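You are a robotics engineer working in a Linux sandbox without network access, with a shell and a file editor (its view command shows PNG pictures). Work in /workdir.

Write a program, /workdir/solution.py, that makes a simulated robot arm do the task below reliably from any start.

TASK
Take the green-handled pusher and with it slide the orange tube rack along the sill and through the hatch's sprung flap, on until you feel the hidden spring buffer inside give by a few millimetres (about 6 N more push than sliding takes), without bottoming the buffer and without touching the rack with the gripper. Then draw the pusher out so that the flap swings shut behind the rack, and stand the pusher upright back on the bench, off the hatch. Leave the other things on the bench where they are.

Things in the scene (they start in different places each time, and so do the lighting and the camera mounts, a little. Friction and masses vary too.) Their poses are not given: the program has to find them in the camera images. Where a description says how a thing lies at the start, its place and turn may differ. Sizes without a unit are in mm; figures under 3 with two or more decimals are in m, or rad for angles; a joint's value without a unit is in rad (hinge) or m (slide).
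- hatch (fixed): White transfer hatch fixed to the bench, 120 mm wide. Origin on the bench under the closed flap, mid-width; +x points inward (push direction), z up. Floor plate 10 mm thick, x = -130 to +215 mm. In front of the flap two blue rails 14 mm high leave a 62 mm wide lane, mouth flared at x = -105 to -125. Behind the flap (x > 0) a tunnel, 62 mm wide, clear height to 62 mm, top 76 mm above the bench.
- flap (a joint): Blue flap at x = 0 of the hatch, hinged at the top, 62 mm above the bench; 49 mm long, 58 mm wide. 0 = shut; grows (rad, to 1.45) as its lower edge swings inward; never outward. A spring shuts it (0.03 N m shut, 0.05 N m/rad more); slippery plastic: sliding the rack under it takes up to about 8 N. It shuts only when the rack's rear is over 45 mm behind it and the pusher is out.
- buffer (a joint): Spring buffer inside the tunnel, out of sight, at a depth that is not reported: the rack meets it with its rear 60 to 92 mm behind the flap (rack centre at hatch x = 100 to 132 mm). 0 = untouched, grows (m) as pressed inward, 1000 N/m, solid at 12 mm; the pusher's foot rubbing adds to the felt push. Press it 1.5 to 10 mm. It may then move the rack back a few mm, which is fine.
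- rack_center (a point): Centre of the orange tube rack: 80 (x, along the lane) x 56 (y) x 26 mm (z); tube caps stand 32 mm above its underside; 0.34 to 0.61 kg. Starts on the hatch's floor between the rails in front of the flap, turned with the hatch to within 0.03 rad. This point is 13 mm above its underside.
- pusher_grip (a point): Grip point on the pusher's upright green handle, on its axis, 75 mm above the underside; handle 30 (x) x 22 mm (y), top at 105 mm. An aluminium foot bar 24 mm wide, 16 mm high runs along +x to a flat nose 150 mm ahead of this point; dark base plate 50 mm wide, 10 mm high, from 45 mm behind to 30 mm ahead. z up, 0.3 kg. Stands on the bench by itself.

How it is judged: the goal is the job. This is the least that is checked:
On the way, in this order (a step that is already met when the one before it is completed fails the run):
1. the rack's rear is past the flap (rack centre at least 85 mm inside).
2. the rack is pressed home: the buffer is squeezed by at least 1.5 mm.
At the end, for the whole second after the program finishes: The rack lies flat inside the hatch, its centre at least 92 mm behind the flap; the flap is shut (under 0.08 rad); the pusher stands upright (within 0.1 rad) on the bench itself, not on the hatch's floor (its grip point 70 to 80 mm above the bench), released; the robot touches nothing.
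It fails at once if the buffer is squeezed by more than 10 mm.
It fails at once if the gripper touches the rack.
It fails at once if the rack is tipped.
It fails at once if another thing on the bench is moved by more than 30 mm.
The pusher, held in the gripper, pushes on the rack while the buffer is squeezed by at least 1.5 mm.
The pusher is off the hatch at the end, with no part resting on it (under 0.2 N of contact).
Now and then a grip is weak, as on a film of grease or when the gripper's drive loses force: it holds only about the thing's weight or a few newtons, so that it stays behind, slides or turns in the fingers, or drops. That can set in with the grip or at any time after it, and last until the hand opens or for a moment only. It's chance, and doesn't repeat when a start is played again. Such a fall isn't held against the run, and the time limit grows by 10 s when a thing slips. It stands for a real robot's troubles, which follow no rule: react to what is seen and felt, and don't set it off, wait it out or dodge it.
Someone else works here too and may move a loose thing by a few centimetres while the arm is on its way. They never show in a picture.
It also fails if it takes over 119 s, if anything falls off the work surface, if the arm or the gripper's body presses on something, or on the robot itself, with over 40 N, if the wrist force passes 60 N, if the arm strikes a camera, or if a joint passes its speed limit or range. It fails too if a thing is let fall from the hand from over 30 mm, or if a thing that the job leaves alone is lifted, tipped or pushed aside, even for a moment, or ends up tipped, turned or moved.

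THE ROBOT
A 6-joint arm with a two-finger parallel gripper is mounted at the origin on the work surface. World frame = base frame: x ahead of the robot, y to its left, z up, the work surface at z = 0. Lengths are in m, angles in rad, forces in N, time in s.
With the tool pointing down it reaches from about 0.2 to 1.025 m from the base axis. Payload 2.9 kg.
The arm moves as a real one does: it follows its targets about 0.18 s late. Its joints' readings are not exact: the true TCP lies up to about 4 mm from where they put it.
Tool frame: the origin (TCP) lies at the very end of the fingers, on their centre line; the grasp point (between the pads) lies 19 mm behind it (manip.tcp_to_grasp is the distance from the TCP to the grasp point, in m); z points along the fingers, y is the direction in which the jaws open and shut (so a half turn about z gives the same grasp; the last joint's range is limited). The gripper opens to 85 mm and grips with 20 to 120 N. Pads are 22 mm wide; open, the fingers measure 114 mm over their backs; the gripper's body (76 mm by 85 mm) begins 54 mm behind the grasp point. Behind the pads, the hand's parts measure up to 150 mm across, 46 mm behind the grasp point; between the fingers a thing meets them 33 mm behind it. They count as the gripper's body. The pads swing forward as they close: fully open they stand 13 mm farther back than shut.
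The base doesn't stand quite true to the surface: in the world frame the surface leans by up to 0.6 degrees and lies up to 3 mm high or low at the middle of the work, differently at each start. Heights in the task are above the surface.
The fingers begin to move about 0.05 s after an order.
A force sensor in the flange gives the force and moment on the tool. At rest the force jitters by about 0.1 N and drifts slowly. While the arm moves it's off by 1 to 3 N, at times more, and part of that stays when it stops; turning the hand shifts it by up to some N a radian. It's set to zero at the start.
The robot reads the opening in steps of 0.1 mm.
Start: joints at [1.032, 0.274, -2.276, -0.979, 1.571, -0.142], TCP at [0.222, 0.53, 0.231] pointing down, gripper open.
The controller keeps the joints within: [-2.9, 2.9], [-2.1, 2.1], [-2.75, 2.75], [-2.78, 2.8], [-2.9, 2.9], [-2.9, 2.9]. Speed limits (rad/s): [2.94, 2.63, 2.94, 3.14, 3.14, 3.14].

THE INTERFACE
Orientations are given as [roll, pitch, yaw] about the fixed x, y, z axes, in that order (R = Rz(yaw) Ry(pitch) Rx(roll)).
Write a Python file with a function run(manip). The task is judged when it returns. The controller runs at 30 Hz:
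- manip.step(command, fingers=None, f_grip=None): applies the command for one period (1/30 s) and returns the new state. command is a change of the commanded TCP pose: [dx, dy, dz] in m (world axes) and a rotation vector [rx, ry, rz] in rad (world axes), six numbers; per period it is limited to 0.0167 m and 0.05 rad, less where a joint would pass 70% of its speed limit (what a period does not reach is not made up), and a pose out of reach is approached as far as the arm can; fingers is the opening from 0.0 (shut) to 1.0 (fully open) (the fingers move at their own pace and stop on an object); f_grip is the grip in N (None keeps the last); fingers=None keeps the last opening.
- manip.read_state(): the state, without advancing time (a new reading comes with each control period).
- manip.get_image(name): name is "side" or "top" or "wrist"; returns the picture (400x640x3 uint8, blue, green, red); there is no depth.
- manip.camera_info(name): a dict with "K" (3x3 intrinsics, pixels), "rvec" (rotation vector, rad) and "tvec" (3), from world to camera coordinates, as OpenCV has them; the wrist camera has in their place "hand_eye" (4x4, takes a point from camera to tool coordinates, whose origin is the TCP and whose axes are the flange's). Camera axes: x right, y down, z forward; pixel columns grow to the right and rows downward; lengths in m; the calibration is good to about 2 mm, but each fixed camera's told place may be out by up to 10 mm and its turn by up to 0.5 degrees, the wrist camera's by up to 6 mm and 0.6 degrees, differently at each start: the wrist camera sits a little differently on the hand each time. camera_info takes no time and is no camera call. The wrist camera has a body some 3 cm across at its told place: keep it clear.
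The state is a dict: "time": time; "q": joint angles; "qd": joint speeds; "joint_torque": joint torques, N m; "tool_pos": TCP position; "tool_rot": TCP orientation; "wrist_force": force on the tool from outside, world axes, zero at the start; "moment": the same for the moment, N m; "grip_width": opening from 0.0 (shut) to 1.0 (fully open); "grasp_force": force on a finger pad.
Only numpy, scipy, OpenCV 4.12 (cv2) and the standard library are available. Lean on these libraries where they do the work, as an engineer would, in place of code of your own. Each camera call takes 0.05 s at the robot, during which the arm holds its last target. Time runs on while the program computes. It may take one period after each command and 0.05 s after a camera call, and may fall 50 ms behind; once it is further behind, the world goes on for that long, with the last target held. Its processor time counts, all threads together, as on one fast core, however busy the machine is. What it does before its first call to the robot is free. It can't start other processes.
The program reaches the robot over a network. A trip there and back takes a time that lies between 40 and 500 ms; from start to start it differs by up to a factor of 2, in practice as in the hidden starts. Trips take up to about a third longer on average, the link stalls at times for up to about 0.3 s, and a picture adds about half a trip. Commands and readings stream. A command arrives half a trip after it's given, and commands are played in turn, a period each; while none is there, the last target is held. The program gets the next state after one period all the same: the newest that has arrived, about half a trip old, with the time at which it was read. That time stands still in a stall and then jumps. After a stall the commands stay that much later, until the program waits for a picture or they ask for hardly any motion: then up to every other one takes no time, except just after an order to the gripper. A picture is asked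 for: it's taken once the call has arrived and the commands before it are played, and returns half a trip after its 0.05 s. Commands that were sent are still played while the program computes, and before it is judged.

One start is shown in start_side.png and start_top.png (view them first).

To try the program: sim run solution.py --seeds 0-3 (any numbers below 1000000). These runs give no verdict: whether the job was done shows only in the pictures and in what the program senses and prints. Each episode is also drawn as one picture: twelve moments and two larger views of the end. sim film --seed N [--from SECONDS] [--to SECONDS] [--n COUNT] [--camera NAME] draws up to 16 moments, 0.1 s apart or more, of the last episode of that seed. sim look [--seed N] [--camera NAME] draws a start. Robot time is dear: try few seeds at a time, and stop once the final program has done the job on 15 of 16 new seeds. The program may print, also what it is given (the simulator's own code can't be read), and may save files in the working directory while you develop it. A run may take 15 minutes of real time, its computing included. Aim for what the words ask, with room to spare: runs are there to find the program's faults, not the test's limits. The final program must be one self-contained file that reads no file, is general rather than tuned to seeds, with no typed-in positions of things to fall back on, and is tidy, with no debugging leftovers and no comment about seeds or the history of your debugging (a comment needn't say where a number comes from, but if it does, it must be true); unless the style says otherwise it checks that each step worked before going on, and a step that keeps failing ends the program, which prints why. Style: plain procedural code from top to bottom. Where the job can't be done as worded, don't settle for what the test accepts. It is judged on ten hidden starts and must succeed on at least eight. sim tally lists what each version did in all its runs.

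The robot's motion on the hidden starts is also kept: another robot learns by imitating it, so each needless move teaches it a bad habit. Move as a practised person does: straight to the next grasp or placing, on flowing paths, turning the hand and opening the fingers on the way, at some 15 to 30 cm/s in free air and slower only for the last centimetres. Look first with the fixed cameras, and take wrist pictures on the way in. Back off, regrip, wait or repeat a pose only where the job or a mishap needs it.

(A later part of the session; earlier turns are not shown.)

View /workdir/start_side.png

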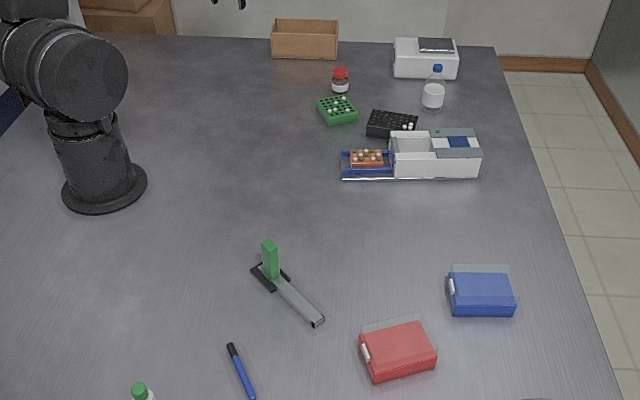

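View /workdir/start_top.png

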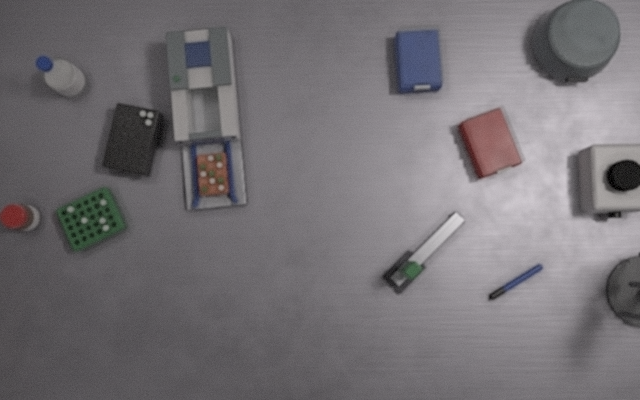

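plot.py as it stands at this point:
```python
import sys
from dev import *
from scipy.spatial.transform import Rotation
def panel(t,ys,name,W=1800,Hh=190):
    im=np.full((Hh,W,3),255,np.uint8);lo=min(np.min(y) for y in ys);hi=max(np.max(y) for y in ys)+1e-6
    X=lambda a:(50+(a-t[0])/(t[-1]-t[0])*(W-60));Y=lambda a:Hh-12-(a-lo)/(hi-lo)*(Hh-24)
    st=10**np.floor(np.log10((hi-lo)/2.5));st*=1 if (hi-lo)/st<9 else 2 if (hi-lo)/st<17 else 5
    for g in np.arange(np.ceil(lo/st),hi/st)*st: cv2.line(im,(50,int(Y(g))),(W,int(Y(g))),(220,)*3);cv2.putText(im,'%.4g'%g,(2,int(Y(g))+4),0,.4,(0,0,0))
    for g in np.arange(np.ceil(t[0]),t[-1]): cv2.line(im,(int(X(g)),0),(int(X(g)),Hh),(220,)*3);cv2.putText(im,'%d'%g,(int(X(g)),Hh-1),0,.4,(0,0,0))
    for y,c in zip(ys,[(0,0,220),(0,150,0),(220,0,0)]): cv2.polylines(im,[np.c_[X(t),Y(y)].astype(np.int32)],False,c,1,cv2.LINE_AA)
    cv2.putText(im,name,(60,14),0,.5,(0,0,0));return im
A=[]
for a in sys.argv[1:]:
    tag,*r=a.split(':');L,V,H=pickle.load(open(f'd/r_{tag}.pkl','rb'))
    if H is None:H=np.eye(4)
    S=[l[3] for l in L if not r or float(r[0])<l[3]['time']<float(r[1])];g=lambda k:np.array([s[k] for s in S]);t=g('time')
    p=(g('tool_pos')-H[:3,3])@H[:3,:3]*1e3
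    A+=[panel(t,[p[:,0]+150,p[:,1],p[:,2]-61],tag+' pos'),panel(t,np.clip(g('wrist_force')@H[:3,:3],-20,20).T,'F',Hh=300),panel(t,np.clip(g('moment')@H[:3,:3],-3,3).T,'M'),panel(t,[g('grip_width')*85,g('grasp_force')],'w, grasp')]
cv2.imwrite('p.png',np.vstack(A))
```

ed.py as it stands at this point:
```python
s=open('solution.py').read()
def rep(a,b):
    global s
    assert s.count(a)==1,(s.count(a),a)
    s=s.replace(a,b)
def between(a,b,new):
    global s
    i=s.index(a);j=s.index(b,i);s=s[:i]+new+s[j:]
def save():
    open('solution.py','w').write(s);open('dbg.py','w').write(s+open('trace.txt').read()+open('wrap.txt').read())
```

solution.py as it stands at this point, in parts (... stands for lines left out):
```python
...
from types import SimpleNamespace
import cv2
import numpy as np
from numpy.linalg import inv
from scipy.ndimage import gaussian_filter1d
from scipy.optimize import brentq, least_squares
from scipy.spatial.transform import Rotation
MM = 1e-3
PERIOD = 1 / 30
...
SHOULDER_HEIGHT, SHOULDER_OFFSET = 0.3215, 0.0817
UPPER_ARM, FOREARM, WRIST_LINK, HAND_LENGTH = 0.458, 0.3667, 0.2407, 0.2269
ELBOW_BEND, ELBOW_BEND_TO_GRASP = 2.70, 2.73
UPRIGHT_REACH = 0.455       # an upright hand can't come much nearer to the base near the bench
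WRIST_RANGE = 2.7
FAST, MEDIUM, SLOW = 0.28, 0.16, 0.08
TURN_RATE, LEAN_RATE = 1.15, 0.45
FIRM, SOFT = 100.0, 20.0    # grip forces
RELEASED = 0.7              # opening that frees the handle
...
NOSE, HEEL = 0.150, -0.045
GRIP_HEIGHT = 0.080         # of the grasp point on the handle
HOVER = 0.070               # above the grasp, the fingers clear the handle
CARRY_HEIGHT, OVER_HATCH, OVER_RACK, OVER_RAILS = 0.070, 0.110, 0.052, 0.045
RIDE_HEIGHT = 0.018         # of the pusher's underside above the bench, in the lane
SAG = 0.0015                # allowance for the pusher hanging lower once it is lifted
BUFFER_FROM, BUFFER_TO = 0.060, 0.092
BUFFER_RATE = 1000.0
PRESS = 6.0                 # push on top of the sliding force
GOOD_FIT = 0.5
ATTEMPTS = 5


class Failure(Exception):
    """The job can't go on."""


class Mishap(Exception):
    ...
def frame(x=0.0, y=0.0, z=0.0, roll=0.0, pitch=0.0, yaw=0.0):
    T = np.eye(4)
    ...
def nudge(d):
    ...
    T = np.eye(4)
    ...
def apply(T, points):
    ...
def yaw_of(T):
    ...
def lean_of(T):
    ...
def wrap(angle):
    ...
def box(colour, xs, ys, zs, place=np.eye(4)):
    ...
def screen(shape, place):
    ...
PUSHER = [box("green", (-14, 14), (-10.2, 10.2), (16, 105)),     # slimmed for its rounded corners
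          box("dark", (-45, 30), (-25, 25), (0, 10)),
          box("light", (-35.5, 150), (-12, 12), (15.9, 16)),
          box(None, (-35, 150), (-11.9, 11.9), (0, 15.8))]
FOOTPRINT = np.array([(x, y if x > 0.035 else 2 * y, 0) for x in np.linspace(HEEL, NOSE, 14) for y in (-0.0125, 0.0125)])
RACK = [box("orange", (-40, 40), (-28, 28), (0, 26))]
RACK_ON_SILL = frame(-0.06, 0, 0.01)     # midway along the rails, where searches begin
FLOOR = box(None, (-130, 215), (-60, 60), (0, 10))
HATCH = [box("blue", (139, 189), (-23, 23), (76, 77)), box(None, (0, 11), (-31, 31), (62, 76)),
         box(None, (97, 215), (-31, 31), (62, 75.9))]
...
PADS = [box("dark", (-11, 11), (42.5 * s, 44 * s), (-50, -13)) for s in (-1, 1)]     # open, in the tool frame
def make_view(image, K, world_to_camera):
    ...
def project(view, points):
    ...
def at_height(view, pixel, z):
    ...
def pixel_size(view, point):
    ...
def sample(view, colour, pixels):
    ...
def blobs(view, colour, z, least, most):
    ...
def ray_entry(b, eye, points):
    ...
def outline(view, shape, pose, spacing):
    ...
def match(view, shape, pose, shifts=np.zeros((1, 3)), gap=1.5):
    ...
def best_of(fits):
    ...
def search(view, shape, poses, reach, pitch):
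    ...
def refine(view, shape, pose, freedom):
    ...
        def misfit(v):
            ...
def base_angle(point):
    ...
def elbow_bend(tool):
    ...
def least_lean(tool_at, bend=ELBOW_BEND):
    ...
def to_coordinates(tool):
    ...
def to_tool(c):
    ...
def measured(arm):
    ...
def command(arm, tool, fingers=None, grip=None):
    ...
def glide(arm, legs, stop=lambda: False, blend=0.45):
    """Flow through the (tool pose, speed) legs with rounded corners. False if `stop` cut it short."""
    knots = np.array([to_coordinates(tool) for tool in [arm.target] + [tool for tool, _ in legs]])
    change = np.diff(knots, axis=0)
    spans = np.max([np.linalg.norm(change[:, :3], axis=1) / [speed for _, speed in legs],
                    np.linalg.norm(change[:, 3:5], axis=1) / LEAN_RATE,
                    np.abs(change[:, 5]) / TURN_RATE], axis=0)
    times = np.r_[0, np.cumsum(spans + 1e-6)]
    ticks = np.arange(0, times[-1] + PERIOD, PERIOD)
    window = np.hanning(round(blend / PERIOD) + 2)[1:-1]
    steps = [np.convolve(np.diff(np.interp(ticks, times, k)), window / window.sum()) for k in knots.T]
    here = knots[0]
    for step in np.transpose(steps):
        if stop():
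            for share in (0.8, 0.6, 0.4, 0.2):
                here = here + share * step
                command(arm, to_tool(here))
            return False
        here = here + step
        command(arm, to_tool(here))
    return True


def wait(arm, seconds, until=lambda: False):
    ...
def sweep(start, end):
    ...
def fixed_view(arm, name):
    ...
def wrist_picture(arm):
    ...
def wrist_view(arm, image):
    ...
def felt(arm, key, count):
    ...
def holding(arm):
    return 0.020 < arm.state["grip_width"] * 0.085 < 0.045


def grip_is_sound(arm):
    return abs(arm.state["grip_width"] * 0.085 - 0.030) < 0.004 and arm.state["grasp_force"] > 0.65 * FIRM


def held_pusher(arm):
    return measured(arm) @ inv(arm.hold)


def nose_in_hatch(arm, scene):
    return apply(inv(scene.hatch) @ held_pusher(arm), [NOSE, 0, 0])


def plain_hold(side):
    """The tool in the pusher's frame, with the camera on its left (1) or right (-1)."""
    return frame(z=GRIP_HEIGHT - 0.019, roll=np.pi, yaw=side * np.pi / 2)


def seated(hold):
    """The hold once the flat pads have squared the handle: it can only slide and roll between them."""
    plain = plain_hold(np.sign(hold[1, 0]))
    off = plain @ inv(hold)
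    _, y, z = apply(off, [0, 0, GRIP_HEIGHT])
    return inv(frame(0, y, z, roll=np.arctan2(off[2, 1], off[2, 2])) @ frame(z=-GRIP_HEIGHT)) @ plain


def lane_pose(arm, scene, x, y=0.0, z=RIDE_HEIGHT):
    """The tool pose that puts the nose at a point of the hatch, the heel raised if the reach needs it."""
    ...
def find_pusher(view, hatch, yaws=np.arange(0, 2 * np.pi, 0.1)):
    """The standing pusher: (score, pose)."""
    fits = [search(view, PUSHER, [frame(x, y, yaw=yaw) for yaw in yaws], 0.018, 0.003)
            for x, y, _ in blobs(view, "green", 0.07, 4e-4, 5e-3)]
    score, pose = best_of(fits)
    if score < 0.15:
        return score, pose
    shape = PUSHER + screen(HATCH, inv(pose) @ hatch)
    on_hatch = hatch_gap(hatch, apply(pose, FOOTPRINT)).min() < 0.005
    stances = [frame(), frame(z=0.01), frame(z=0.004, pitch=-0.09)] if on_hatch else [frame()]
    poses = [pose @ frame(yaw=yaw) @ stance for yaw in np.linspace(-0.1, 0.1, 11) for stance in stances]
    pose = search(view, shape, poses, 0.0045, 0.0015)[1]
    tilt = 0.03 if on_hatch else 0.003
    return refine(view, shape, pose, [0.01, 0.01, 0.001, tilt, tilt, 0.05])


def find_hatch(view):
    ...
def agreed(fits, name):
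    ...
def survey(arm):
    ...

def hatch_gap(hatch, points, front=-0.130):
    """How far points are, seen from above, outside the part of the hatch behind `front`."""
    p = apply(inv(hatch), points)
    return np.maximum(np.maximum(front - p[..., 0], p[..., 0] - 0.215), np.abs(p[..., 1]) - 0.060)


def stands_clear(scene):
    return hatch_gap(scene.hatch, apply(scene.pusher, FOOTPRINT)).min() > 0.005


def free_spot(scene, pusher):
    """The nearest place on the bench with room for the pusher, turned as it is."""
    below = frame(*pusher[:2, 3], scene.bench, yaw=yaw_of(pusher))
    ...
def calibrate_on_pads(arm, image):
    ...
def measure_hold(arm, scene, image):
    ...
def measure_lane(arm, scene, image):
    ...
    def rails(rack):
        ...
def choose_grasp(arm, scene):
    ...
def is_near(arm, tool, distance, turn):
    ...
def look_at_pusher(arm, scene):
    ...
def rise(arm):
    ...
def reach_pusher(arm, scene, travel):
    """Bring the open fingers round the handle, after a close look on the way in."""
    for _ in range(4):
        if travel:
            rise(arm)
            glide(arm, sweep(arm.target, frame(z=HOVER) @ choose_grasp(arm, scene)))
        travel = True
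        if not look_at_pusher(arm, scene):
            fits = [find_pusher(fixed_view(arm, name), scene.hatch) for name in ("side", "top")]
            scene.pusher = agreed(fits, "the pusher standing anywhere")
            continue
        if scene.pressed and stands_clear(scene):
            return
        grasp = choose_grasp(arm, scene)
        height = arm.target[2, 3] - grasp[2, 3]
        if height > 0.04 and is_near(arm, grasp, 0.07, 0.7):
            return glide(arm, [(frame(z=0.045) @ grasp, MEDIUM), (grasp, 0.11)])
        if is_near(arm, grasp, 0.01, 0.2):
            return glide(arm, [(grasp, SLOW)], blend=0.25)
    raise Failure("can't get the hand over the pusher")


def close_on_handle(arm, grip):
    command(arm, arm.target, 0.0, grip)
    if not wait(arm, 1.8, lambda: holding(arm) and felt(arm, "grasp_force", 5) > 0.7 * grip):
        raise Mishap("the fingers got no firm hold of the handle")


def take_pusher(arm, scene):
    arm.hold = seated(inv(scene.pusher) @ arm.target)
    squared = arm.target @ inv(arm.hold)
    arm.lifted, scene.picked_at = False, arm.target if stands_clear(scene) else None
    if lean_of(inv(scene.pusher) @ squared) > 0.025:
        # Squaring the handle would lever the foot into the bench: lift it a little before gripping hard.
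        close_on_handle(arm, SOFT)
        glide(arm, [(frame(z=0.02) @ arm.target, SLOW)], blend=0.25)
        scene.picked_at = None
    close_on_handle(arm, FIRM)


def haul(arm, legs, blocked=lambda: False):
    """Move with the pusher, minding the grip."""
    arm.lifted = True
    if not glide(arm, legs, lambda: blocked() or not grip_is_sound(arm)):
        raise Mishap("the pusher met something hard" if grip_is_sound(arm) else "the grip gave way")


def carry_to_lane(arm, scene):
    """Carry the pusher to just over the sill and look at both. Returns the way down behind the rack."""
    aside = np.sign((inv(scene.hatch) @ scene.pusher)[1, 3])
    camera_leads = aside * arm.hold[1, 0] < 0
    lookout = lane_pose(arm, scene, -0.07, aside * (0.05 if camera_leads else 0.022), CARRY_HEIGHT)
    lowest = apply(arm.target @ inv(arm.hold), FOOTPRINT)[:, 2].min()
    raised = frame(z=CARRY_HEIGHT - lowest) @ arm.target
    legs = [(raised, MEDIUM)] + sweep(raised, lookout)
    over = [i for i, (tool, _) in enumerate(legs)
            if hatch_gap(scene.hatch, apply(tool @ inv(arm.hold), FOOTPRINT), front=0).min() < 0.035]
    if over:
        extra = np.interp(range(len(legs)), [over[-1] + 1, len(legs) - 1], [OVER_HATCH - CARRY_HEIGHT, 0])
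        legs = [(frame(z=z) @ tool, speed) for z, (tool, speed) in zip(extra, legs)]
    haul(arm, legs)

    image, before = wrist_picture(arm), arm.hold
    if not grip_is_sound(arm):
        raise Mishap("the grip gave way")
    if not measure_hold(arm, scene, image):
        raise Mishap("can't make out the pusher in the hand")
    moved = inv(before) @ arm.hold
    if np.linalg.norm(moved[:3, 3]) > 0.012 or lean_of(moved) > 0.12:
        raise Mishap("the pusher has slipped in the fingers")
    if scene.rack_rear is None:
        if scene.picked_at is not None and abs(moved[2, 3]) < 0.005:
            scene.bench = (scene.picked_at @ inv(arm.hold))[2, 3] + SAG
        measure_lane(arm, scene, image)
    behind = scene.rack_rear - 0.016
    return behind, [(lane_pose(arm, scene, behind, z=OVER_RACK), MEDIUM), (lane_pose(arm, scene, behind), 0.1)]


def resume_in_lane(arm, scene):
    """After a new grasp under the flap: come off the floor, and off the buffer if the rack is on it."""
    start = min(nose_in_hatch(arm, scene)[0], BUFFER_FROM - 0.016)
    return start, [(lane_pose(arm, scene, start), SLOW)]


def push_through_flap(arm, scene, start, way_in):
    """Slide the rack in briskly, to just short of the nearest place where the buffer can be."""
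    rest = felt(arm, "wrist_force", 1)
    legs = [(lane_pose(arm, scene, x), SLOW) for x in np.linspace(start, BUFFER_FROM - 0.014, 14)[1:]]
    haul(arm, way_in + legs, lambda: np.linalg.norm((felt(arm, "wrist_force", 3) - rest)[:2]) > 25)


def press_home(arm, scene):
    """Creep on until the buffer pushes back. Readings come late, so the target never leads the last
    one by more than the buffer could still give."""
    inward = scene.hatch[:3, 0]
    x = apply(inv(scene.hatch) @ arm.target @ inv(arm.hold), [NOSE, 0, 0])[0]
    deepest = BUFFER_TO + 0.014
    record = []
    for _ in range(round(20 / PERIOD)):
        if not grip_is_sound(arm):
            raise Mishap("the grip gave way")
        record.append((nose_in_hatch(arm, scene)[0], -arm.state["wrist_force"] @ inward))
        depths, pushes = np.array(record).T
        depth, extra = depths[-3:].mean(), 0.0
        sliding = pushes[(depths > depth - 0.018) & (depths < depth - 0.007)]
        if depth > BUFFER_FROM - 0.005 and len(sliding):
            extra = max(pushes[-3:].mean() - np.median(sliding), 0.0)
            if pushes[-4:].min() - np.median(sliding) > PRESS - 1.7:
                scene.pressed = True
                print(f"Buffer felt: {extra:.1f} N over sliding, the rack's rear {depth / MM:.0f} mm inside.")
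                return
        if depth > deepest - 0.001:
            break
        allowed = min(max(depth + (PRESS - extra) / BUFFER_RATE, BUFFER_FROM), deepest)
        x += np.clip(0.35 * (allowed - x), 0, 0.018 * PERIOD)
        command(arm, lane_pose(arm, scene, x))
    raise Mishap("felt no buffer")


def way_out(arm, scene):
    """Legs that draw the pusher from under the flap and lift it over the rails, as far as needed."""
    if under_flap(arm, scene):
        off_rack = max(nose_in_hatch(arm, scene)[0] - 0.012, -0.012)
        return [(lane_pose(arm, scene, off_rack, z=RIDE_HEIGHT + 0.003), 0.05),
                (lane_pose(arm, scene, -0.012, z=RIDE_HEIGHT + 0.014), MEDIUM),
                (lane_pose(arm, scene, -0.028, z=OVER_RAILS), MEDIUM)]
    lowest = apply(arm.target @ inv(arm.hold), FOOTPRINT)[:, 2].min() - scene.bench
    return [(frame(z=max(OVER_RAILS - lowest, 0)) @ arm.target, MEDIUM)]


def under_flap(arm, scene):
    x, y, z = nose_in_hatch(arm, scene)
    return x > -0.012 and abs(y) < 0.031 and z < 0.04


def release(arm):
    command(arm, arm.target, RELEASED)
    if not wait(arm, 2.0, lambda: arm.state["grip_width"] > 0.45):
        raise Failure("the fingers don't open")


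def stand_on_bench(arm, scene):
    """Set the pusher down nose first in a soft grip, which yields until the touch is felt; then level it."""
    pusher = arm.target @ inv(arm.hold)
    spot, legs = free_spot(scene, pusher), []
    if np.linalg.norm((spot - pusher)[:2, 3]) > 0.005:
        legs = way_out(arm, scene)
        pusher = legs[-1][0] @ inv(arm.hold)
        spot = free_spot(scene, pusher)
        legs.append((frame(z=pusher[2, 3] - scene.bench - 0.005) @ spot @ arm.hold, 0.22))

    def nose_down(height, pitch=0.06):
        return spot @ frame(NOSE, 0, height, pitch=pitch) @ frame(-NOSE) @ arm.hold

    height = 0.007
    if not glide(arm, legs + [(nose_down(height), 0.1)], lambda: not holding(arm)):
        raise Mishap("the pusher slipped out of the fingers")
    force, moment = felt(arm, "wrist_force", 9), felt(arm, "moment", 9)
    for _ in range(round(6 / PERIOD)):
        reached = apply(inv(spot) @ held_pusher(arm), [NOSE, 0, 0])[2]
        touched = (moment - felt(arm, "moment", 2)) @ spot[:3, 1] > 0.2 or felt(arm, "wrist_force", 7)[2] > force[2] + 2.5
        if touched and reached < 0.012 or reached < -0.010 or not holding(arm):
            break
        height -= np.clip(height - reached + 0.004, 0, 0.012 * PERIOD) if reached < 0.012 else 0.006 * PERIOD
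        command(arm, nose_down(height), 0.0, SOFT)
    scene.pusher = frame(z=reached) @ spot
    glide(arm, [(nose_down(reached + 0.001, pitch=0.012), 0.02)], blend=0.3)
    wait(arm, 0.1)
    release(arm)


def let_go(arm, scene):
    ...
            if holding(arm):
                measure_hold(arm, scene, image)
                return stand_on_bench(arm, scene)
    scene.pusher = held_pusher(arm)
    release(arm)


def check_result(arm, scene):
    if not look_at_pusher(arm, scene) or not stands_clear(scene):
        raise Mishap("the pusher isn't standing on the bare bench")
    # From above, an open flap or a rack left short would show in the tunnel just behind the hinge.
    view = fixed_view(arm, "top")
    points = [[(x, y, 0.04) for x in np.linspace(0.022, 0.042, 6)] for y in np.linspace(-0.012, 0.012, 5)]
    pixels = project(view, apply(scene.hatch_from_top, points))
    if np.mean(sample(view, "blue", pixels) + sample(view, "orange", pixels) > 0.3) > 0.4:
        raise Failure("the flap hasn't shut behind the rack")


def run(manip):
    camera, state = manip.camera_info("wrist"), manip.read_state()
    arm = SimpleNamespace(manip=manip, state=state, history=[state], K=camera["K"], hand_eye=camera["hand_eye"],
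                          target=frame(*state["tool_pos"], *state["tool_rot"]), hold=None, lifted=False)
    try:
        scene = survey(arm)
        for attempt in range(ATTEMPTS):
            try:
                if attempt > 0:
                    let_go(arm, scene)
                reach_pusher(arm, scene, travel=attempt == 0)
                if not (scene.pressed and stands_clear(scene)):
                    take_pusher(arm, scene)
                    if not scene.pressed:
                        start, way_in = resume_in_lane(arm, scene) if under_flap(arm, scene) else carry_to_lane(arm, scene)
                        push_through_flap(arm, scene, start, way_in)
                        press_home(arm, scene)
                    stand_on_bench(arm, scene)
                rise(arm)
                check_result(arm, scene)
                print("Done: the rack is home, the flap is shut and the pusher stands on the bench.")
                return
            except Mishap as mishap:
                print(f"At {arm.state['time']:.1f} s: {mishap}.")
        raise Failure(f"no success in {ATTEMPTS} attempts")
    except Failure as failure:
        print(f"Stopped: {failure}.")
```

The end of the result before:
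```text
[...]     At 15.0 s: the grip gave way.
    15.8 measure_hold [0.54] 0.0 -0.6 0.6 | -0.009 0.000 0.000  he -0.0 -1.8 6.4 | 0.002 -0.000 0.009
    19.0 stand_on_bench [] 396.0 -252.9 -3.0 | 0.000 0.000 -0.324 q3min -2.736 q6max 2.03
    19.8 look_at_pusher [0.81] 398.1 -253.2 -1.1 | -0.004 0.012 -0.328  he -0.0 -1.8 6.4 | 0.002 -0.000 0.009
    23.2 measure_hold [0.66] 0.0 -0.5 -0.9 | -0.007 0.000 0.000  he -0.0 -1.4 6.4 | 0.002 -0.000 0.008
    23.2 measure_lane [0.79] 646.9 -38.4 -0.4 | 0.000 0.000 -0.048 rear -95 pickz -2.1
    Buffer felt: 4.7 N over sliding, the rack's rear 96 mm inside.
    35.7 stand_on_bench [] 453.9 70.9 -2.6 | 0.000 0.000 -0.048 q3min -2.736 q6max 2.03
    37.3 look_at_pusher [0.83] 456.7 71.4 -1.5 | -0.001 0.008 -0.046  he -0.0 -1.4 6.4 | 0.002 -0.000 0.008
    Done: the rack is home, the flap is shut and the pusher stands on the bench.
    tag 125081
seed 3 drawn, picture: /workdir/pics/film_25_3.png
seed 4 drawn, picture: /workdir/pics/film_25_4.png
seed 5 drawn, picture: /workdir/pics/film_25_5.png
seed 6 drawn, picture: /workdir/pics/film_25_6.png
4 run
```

```bash
cd /workdir; python3 plot.py 96841:5:31 125081:6:38; sim tally
```

View /workdir/p.png

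```text
version 1, probe0.py: 1 runs, on seeds 0; peak wrist force 0 N, highest fall 0 mm, largest shift of a thing to be left alone 0 mm
version 2, probe1.py: 1 runs, on seeds 0; peak wrist force 1 N, highest fall 0 mm, largest shift of a thing to be left alone 0 mm
version 3, probe0.py: 14 runs, on seeds 1-14; peak wrist force 0 N, highest fall 0 mm, largest shift of a thing to be left alone 0 mm
version 4, e1.py: 2 runs, on seeds 0-1; peak wrist force 59 N, highest fall 0 mm, largest shift of a thing to be left alone 0 mm
version 5, dbg.py: 3 runs, on seeds 0-2; peak wrist force 45 N, highest fall 0 mm, largest shift of a thing to be left alone 0 mm
version 6, dbg.py: 4 runs, on seeds 3-6; peak wrist force 37 N, highest fall 1 mm, largest shift of a thing to be left alone 0 mm
The program as it stands hasn't run.
```

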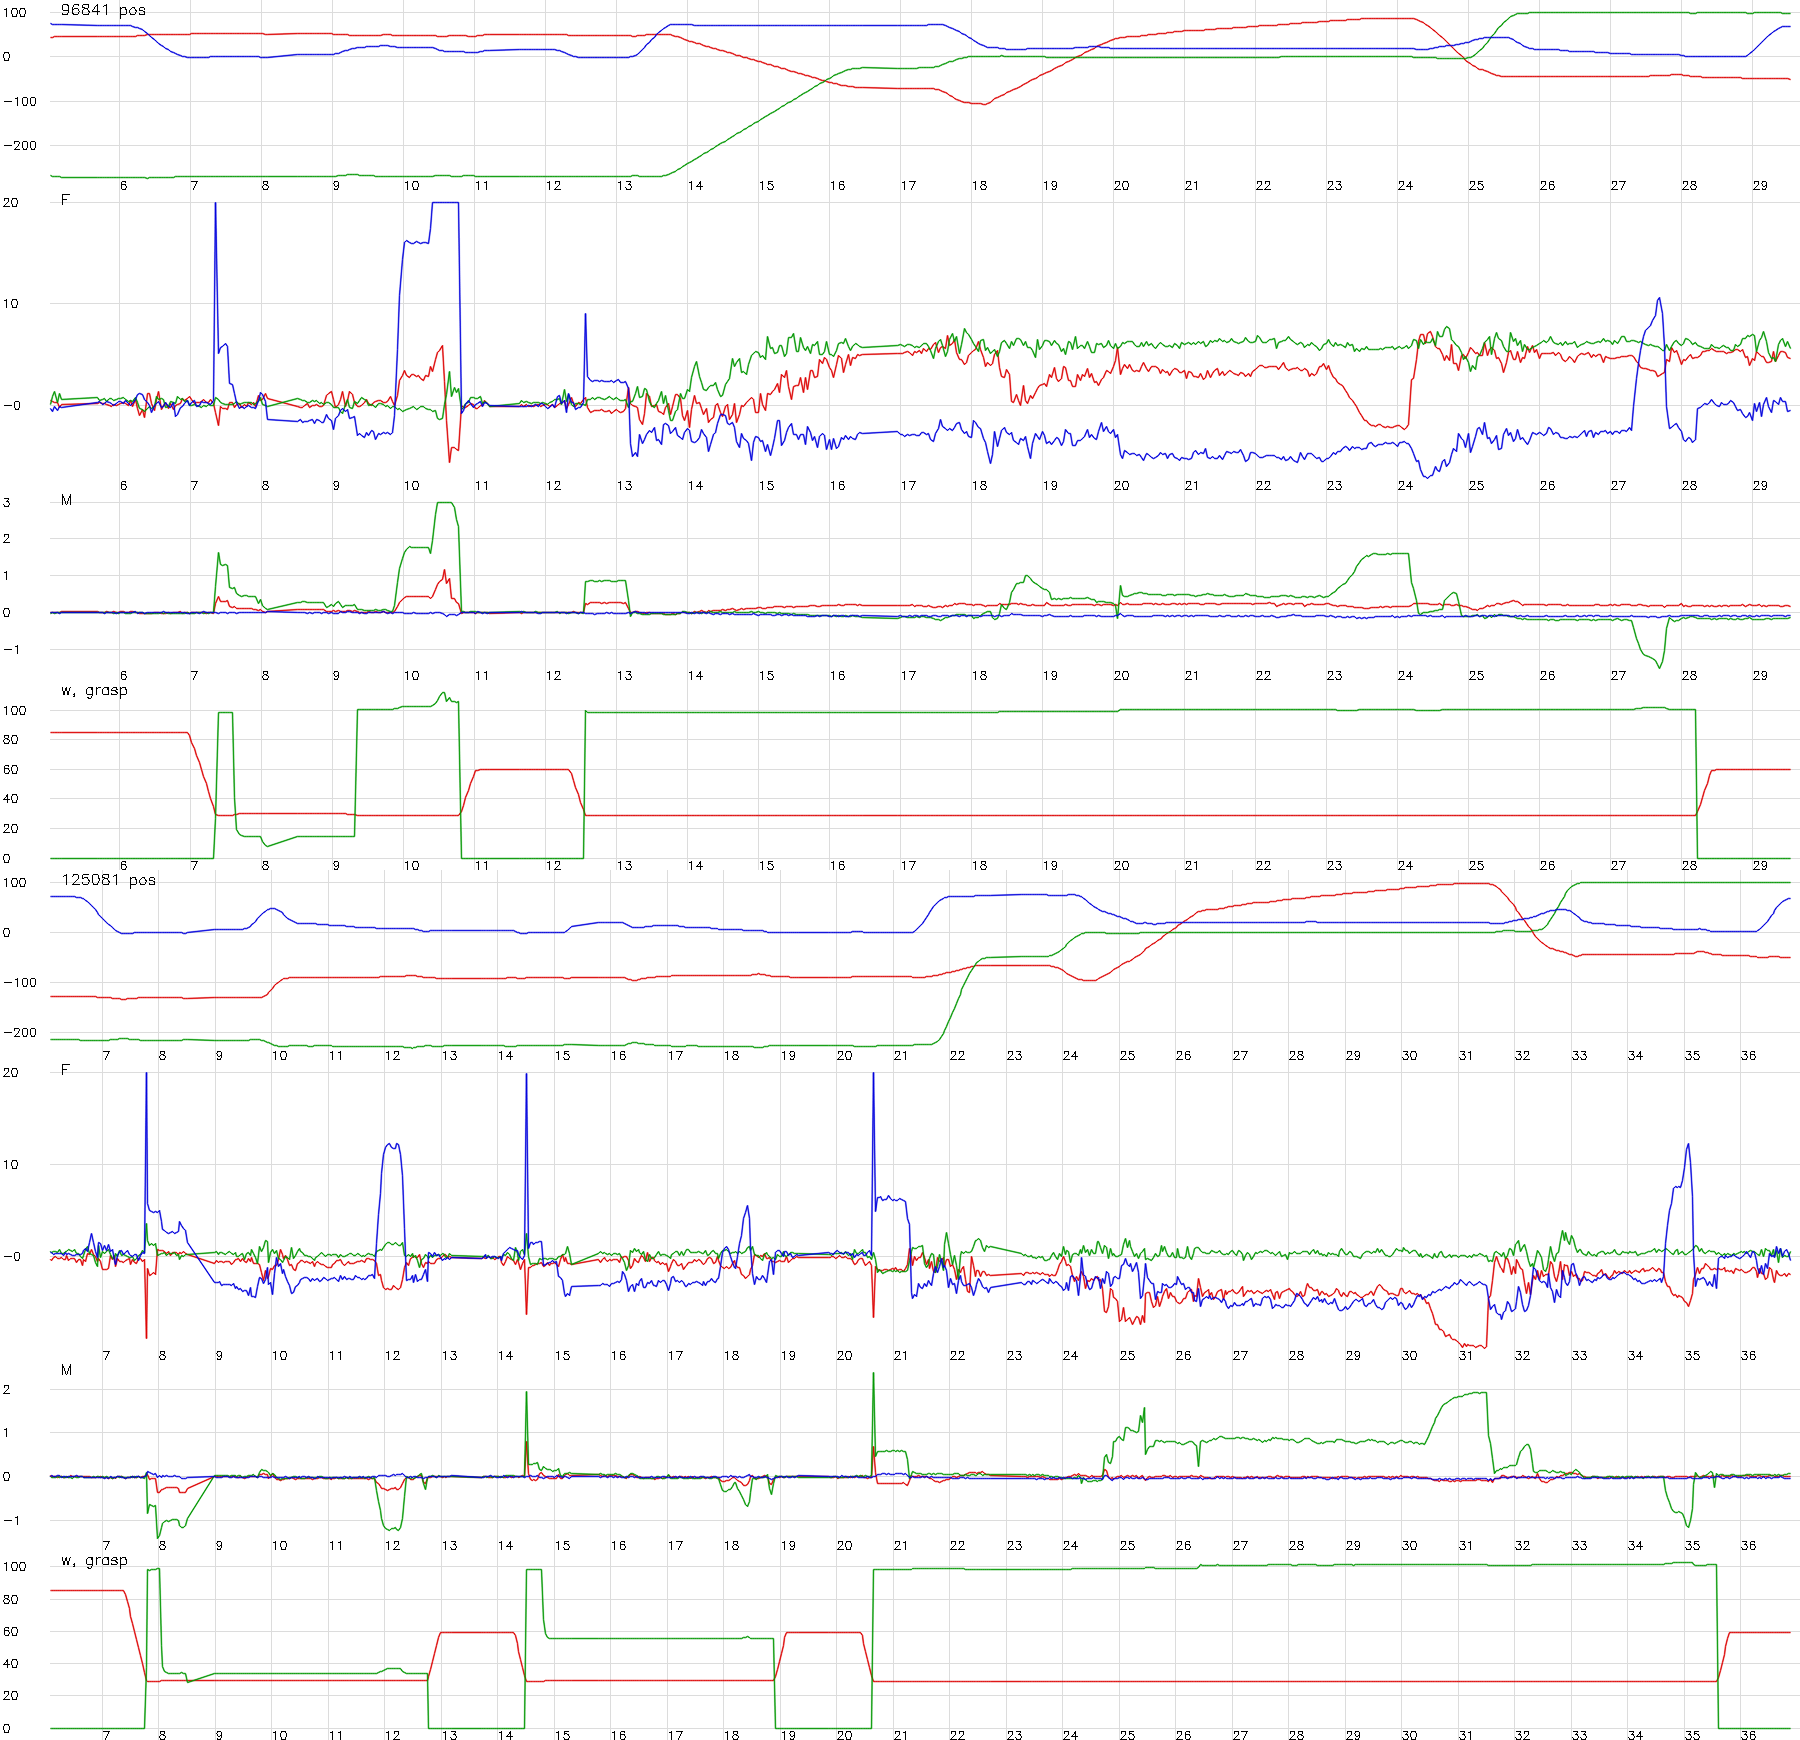

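```bash
cd /workdir; python3 - <<'E'
from ed import *
rep('arm.state["grasp_force"] > 0.65 * FIRM','arm.state["grasp_force"] > 0.82 * FIRM')
rep('felt(arm, "grasp_force", 5) > 0.7 * grip):','felt(arm, "grasp_force", 5) > 0.85 * grip - 3):')
rep("(0.8, 0.6, 0.4, 0.2)","(0.7, 0.4, 0.15)")
between("def held_pusher","def plain_hold",'''def held_pusher(arm):
    return measured(arm) @ inv(arm.hold)


def aimed_pusher(arm):
    return arm.target @ inv(arm.hold)


def nose_in_hatch(scene, pusher):
    return apply(inv(scene.hatch) @ pusher, [NOSE, 0, 0])


def under_flap(arm, scene, depth=-0.012):
    x, y, z = nose_in_hatch(scene, aimed_pusher(arm))
    return x > depth and abs(y) < 0.031 and z < 0.04


''')
between("def under_flap(arm, scene):","def release","")
between("def haul","def carry_to_lane",'''def haul(arm, legs):
    """Move with the pusher, minding the grip."""
    if not glide(arm, legs, lambda: not grip_is_sound(arm)):
        raise Mishap("the grip gave way")


''')
rep("    arm.lifted, scene.picked_at = False, arm.target if","    scene.picked_at = arm.target if")
rep('''    squared = arm.target @ inv(arm.hold)
''','')
rep("inv(scene.pusher) @ squared)","inv(scene.pusher) @ aimed_pusher(arm))")
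rep("hold=None, lifted=False)","hold=None)")
rep("lowest = apply(arm.target @ inv(arm.hold), FOOTPRINT)[:, 2].min()\n","lowest = apply(aimed_pusher(arm), FOOTPRINT)[:, 2].min()\n")
rep("lowest = apply(arm.target @ inv(arm.hold), FOOTPRINT)[:, 2].min() -","lowest = apply(aimed_pusher(arm), FOOTPRINT)[:, 2].min() -")
rep("start = min(nose_in_hatch(arm, scene)[0],","start = min(nose_in_hatch(scene, aimed_pusher(arm))[0],")
rep("return start, [(lane_pose(arm, scene, start), SLOW)]","return start, [(frame(z=0.007) @ arm.target, 0.03), (lane_pose(arm, scene, start), 0.05)]")
between('    rest = felt(arm, "wrist_force", 1)',"def press_home",'''    rest, grips = felt(arm, "wrist_force", 1), []

    def must_stop():
        grips.append(grip_is_sound(arm))
        x, _, z = nose_in_hatch(scene, aimed_pusher(arm))
        overhanging = x < 0.025 and z < 0.04     # a weak grip still pushes: go on to where the pusher can stand
        blocked = np.linalg.norm((felt(arm, "wrist_force", 3) - rest)[:2]) > 25
        return blocked or not holding(arm) or not (all(grips) or overhanging)

    legs = [(lane_pose(arm, scene, x), SLOW) for x in np.linspace(start, BUFFER_FROM - 0.014, 14)[1:]]
    if not glide(arm, way_in + legs, must_stop):
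        raise Mishap("the pusher met something hard" if all(grips) else "the grip gave way")


''')
rep("x = apply(inv(scene.hatch) @ arm.target @ inv(arm.hold), [NOSE, 0, 0])[0]","x = nose_in_hatch(scene, aimed_pusher(arm))[0]")
rep("record.append((nose_in_hatch(arm, scene)[0],","record.append((nose_in_hatch(scene, held_pusher(arm))[0],")
rep("max(nose_in_hatch(arm, scene)[0] - 0.012","max(nose_in_hatch(scene, aimed_pusher(arm))[0] - 0.012")
between("def stand_on_bench","def check_result",'''def touched_down(arm, spot):
    """Whether something has just begun to bear the pusher's nose."""
    before = {key: np.median([state[key] for state in arm.history[-20:-5]], axis=0) for key in ("moment", "wrist_force")}
    nose_up = (before["moment"] - felt(arm, "moment", 2)) @ spot[:3, 1]
    return nose_up > 0.2 or felt(arm, "wrist_force", 5)[2] > before["wrist_force"][2] + 3


def stand_on_bench(arm, scene, trusted=True):
    """Set the pusher down nose first, which is springy, until the touch is felt; then level it.
    With a grip that can't be trusted it may hang lower than thought, so feel the whole way down."""
    pusher = aimed_pusher(arm)
    spot, legs = free_spot(scene, pusher), []
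    if np.linalg.norm((spot - pusher)[:2, 3]) > 0.005:
        legs = way_out(arm, scene)
        pusher = legs[-1][0] @ inv(arm.hold)
        spot = free_spot(scene, pusher)

    def nose_down(height, pitch=0.06):
        return spot @ frame(NOSE, 0, height, pitch=pitch) @ frame(-NOSE) @ arm.hold

    height = pusher[2, 3] - scene.bench - 0.009
    legs.append((nose_down(height), 0.22))
    if trusted:
        height = 0.008
        haul(arm, legs + [(nose_down(height), 0.1)])
    elif not glide(arm, legs, lambda: not holding(arm)):
        raise Mishap("the pusher slid out of the fingers")

    start = height
    for _ in range(round(15 / PERIOD)):
        reached = apply(inv(spot) @ held_pusher(arm), [NOSE, 0, 0])[2]
        if reached < start + 0.003 and touched_down(arm, spot) or reached < -0.009:
            break
        if not holding(arm):
            raise Mishap("the pusher slid out of the fingers")
        lead = 0.004 if height < 0.008 else 0.007
        height -= np.clip(0.4 * (height - min(reached, start) + lead), 0, 0.02 * PERIOD)
        command(arm, nose_down(height))
    scene.pusher = frame(z=reached) @ spot
    glide(arm, [(nose_down(reached + 0.001, pitch=0.012), 0.02)], blend=0.3)
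    wait(arm, 0.1)
    release(arm)


def is_down(arm, scene):
    """Whether the pusher is as good as standing, on the bench or on the hatch's floor."""
    pusher = aimed_pusher(arm)
    support = scene.bench if clear_of_hatch(scene, pusher) else scene.bench + 0.010
    return pusher[2, 3] < support + 0.010


def let_go(arm, scene):
    """After a mishap, leave the pusher standing and the hand open, ready for a new grasp."""
    if holding(arm) and not is_down(arm, scene):
        image = wrist_picture(arm)
        if holding(arm):
            measure_hold(arm, scene, image)
            if not is_down(arm, scene):
                return stand_on_bench(arm, scene, trusted=False)
    scene.pusher = aimed_pusher(arm)
    release(arm)


''')
rep('''def stands_clear(scene):
    return hatch_gap(scene.hatch, apply(scene.pusher, FOOTPRINT))''','''def clear_of_hatch(scene, pusher):
    return hatch_gap(scene.hatch, apply(pusher, FOOTPRINT))''')
import ed
ed.s=ed.s.replace("stands_clear(scene)","clear_of_hatch(scene, scene.pusher)")
rep('''def under_flap(arm, scene, depth=-0.012):''','def under_flap(arm, scene):');rep("x > depth and","x > -0.012 and")
rep('''    stances = [frame(), frame(z=0.01), frame(z=0.004, pitch=-0.09)] if on_hatch else [frame()]
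''','''    stances = [frame()]
    if on_hatch:
        stances += [frame(z=0.01)] + [frame(HEEL, pitch=-up) @ frame(-HEEL) for up in (0.06, 0.12, 0.18, 0.24)]
''')
rep("pose = search(view, shape, poses, 0.0045, 0.0015)[1]","pose = search(view, shape, poses, *((0.015, 0.0025) if on_hatch else (0.0045, 0.0015)))[1]")
rep("ATTEMPTS = 5","ATTEMPTS = 7")
save()
E
cat > inject.txt <<'E'

_run0=run
def run(m):
    tag='%d'%(abs(m.camera_info('top')['tvec'][0])*1e6)
    fn,delay,kind=PLAN[tag];st={'n':None,'weak':False}
    f=globals()[fn]
    def g(*a,**k):
        if st['n'] is None: st['n']=0
        return f(*a,**k)
    globals()[fn]=g
    class M:
        def __getattr__(s,k):return getattr(m,k)
        def __setattr__(s,k,v):setattr(m,k,v)
        def read_state(s):return fake(m.read_state())
        def step(s,c,fingers=None,grip=None):
            if fingers:st['weak']=False
            if st['n'] is not None:
                st['n']+=1;k=st['n']-int(delay*30)
                if kind=='drop' and k==0:fingers=.39;st['o']=1;print('inject drop')
                elif fingers:st['o']=0
                if kind=='drop' and k==7 and st['o']:fingers=0.
                if kind=='weak' and k==0:st['weak']=True;print('inject weak')
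            return fake(m.step(c,fingers,grip))
    def fake(r):
        return dict(r,grasp_force=r['grasp_force']*.4) if st['weak'] else r
    _run0(M())
E
(cat solution.py trace.txt; echo "PLAN={'107235':('carry_to_lane',.9,'drop'),'136423':('carry_to_lane',1.3,'drop'),'86750':('press_home',1.2,'weak'),'128707':('stand_on_bench',.95,'drop'),'87603':('push_through_flap',.15,'weak')}"; cat inject.txt wrap.txt) > inj.py; sim run inj.py --seeds 7-11
```

```text
seed 7: ran (33.69 s, 1.23 s of it while the program computed)
  peaks (forces smoothed over 0.04 s; joint_speed as a share of its limit): {'wrist_N': 21.39, 'joint_speed': 0.53}
  printed:
    0.0 survey [0.71 0.77 0.86 0.88] 454.5 -180.1 0.0 | 0.000 0.000 0.755  H 689.5 16.0 0.0 | 0.000 0.000 -0.106
    5.7 look_at_pusher [0.75 0.83] 455.9 -176.4 -4.3 | 0.007 -0.007 0.757  he -0.2 1.2 3.3 | 0.000 0.000 0.004
    inject drop
    At 9.1 s: the grip gave way.
    11.5 look_at_pusher [] 466.1 -16.9 70.0 | 0.001 0.001 0.046  he -0.2 1.2 3.3 | 0.000 0.000 0.004
    14.8 look_at_pusher [0.82] 468.7 -137.9 -4.7 | 0.001 -0.005 0.517  he -0.2 1.2 3.3 | 0.000 0.000 0.004
    19.1 measure_hold [0.72] -0.0 0.4 -2.6 | 0.010 0.000 0.000  he -0.2 1.1 3.3 | -0.005 0.000 0.009
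    19.1 measure_lane [0.81] 692.6 17.4 -4.1 | 0.000 0.000 -0.112 rear -93 pickz -6.6
    Buffer felt: 4.6 N over sliding, the rack's rear 73 mm inside.
    29.9 stand_on_bench [] 507.1 138.9 -4.3 | 0.000 0.000 -0.112 q3min -2.702 q6max 1.80
    31.6 look_at_pusher [0.82] 509.1 140.3 -1.8 | 0.008 0.001 -0.114  he -0.2 1.1 3.3 | -0.005 0.000 0.009
    Done: the rack is home, the flap is shut and the pusher stands on the bench.
    tag 107235
seed 8: ran (19.87 s, 1.7 s of it while the program computed)
  peaks (forces smoothed over 0.04 s; joint_speed as a share of its limit): {'wrist_N': 9.1, 'joint_speed': 0.35}; upsets: ['pusher was moved 16 mm at 5.5 s']
  printed:
    0.0 survey [0.75 0.79 0.77 0.79] 530.5 -388.3 0.0 | 0.000 0.000 0.692  H 711.6 100.0 0.0 | 0.000 0.000 0.107
    6.7 look_at_pusher [0.77 0.73] 539.3 -363.7 -5.6 | 0.005 0.004 0.705  he 1.3 1.7 3.4 | 0.000 0.000 -0.008
    inject drop
    At 10.5 s: the grip gave way.
    13.1 look_at_pusher [0.33 0.33] 508.5 -70.7 70.0 | 0.002 0.001 0.286  he 1.3 1.7 3.4 | 0.000 0.000 -0.008
    16.6 look_at_pusher [0.26 0.24] 495.3 -145.5 0.0 | 0.000 0.000 0.568  he 1.3 1.7 3.4 | -0.000 0.000 -0.008
    Stopped: can't find the pusher standing anywhere.
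    tag 136423
seed 9: ran (31.04 s, 0.92 s of it while the program computed)
  peaks (forces smoothed over 0.04 s; joint_speed as a share of its limit): {'wrist_N': 15.05, 'joint_speed': 0.48}; upsets: ['pusher was moved 22 mm at 4.7 s']
  printed:
    0.0 survey [0.7  0.67 0.82 0.74] 566.9 -336.3 0.0 | 0.000 0.000 1.522  H 666.7 76.4 0.0 | 0.000 0.000 0.109
    5.8 look_at_pusher [0.67 0.69] 546.1 -348.3 -4.5 | 0.003 0.005 1.519  he -0.2 -2.7 3.5 | 0.000 0.000 0.002
    10.9 measure_hold [0.64] 0.0 1.4 -1.7 | 0.007 0.000 0.000  he -0.2 -2.8 3.5 | -0.001 -0.000 -0.001
    10.9 measure_lane [0.74] 662.8 77.6 -4.5 | 0.000 0.000 0.110 rear -107 pickz -5.7
    inject weak
    At 15.3 s: the grip gave way.
    16.4 look_at_pusher [0.6] 574.6 67.8 3.0 | -0.008 0.011 0.111  he -0.2 -2.8 3.5 | -0.001 -0.000 -0.001
    Buffer felt: 5.1 N over sliding, the rack's rear 89 mm inside.
    27.6 stand_on_bench [] 477.0 -43.5 -7.8 | 0.000 0.000 0.110 q3min -2.700 q6max 1.44
    29.2 look_at_pusher [0.76] 479.4 -46.3 -4.5 | -0.004 0.006 0.109  he -0.2 -2.8 3.5 | -0.001 -0.000 -0.001
    Done: the rack is home, the flap is shut and the pusher stands on the bench.
    tag 86750
seed 10: ran (42.83 s, 4.31 s of it while the program computed)
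  peaks (forces smoothed over 0.04 s; joint_speed as a share of its limit): {'wrist_N': 23.61, 'joint_speed': 0.49}
  printed:
    0.0 survey [0.67 0.72 0.78 0.67] 501.5 -191.5 0.0 | 0.000 0.000 0.839  H 684.9 74.5 0.0 | 0.000 0.000 -0.156
    5.6 look_at_pusher [0.78 0.81] 502.9 -196.4 -3.6 | 0.008 -0.004 0.841  he 3.3 3.3 -0.4 | 0.000 0.000 0.003
    10.4 measure_hold [0.64] 0.0 1.4 -1.5 | 0.017 0.000 0.000  he 3.3 3.0 -0.4 | -0.012 0.000 0.004
    10.4 measure_lane [0.81] 683.3 68.1 -3.7 | 0.000 0.000 -0.143 rear -100 pickz -5.1
    Buffer felt: 5.1 N over sliding, the rack's rear 81 mm inside.
    inject drop
    At 18.5 s: the grip gave way.
    19.3 measure_hold [0.25 0.48] -0.0 15.7 -35.9 | 0.177 0.000 0.000  he 2.8 9.1 -0.6 | -0.032 0.001 0.061
    20.7 look_at_pusher [0.28 0.38] 493.5 65.5 6.6 | 0.160 0.026 -0.143  he 2.8 9.1 -0.6 | -0.032 0.001 0.061
    24.6 look_at_pusher [0.45 0.27] 501.1 77.7 0.0 | 0.000 0.000 0.095  he 2.8 9.1 -0.6 | -0.032 0.001 0.061
    28.1 look_at_pusher [0.32 0.48] 498.3 80.6 0.0 | 0.000 0.000 0.221  he 2.8 9.1 -0.6 | -0.032 0.001 0.061
    31.4 look_at_pusher [0.51 0.34] 496.3 52.6 7.5 | 0.003 -0.225 -0.034  he 2.8 9.1 -0.6 | -0.032 0.001 0.061
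    39.1 stand_on_bench [] 475.6 -26.8 -9.7 | 0.000 0.000 -0.034 q3min -2.701 q6max 1.77
    40.9 look_at_pusher [0.77] 471.5 -27.8 -3.1 | 0.002 0.020 -0.102  he 2.8 9.1 -0.6 | -0.032 0.001 0.061
    Done: the rack is home, the flap is shut and the pusher stands on the bench.
    tag 128707
seed 11: ran (41.08 s, 0.89 s of it while the program computed)
  peaks (forces smoothed over 0.04 s; joint_speed as a share of its limit): {'wrist_N': 24.35, 'joint_speed': 0.32}
  printed:
    0.0 survey [0.78 0.79 0.82 0.81] 391.5 -185.8 0.0 | 0.000 0.000 0.005  H 667.0 -56.7 0.0 | 0.000 0.000 -0.185
    6.1 look_at_pusher [0.8  0.79] 398.0 -184.3 -6.6 | -0.002 -0.010 0.004  he 4.7 -2.0 0.0 | -0.000 0.000 -0.003
    10.6 measure_hold [0.7] -0.0 0.1 -6.3 | 0.001 0.000 0.000  he 4.7 -2.7 0.0 | -0.000 -0.000 -0.007
    10.6 measure_lane [0.74] 672.3 -54.2 -7.8 | 0.000 0.000 -0.184 rear -89 pickz -10.3
    inject weak
    At 10.9 s: the grip gave way.
    11.9 measure_hold [0.69] -0.0 0.2 -6.1 | -0.000 0.000 0.000  he 4.7 -2.5 0.0 | 0.004 0.000 -0.005
    21.9 stand_on_bench [] 449.3 -124.8 -9.5 | 0.000 0.000 -0.185 q3min -2.727 q6max 2.21
    22.9 look_at_pusher [0.79] 451.5 -125.0 -7.4 | -0.004 -0.007 -0.180  he 4.7 -2.5 0.0 | 0.004 0.000 -0.005
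    26.2 measure_hold [0.68] -0.0 -1.1 -3.0 | -0.014 0.000 0.000  he 4.7 -2.6 0.0 | 0.009 0.000 -0.005
    Buffer felt: 4.7 N over sliding, the rack's rear 67 mm inside.
    37.0 stand_on_bench [] 495.9 80.3 -8.3 | 0.000 0.000 -0.184 q3min -2.727 q6max 2.21
    38.9 look_at_pusher [0.84] 498.9 82.1 -7.1 | -0.003 -0.003 -0.181  he 4.7 -2.6 0.0 | 0.009 0.000 -0.005
    Done: the rack is home, the flap is shut and the pusher stands on the bench.
    tag 87603
seed 7 drawn, picture: /workdir/pics/film_30_7.png
seed 8 drawn, picture: /workdir/pics/film_30_8.png
seed 9 drawn, picture: /workdir/pics/film_30_9.png
seed 10 drawn, picture: /workdir/pics/film_30_10.png
seed 11 drawn, picture: /workdir/pics/film_30_11.png
5 run
```

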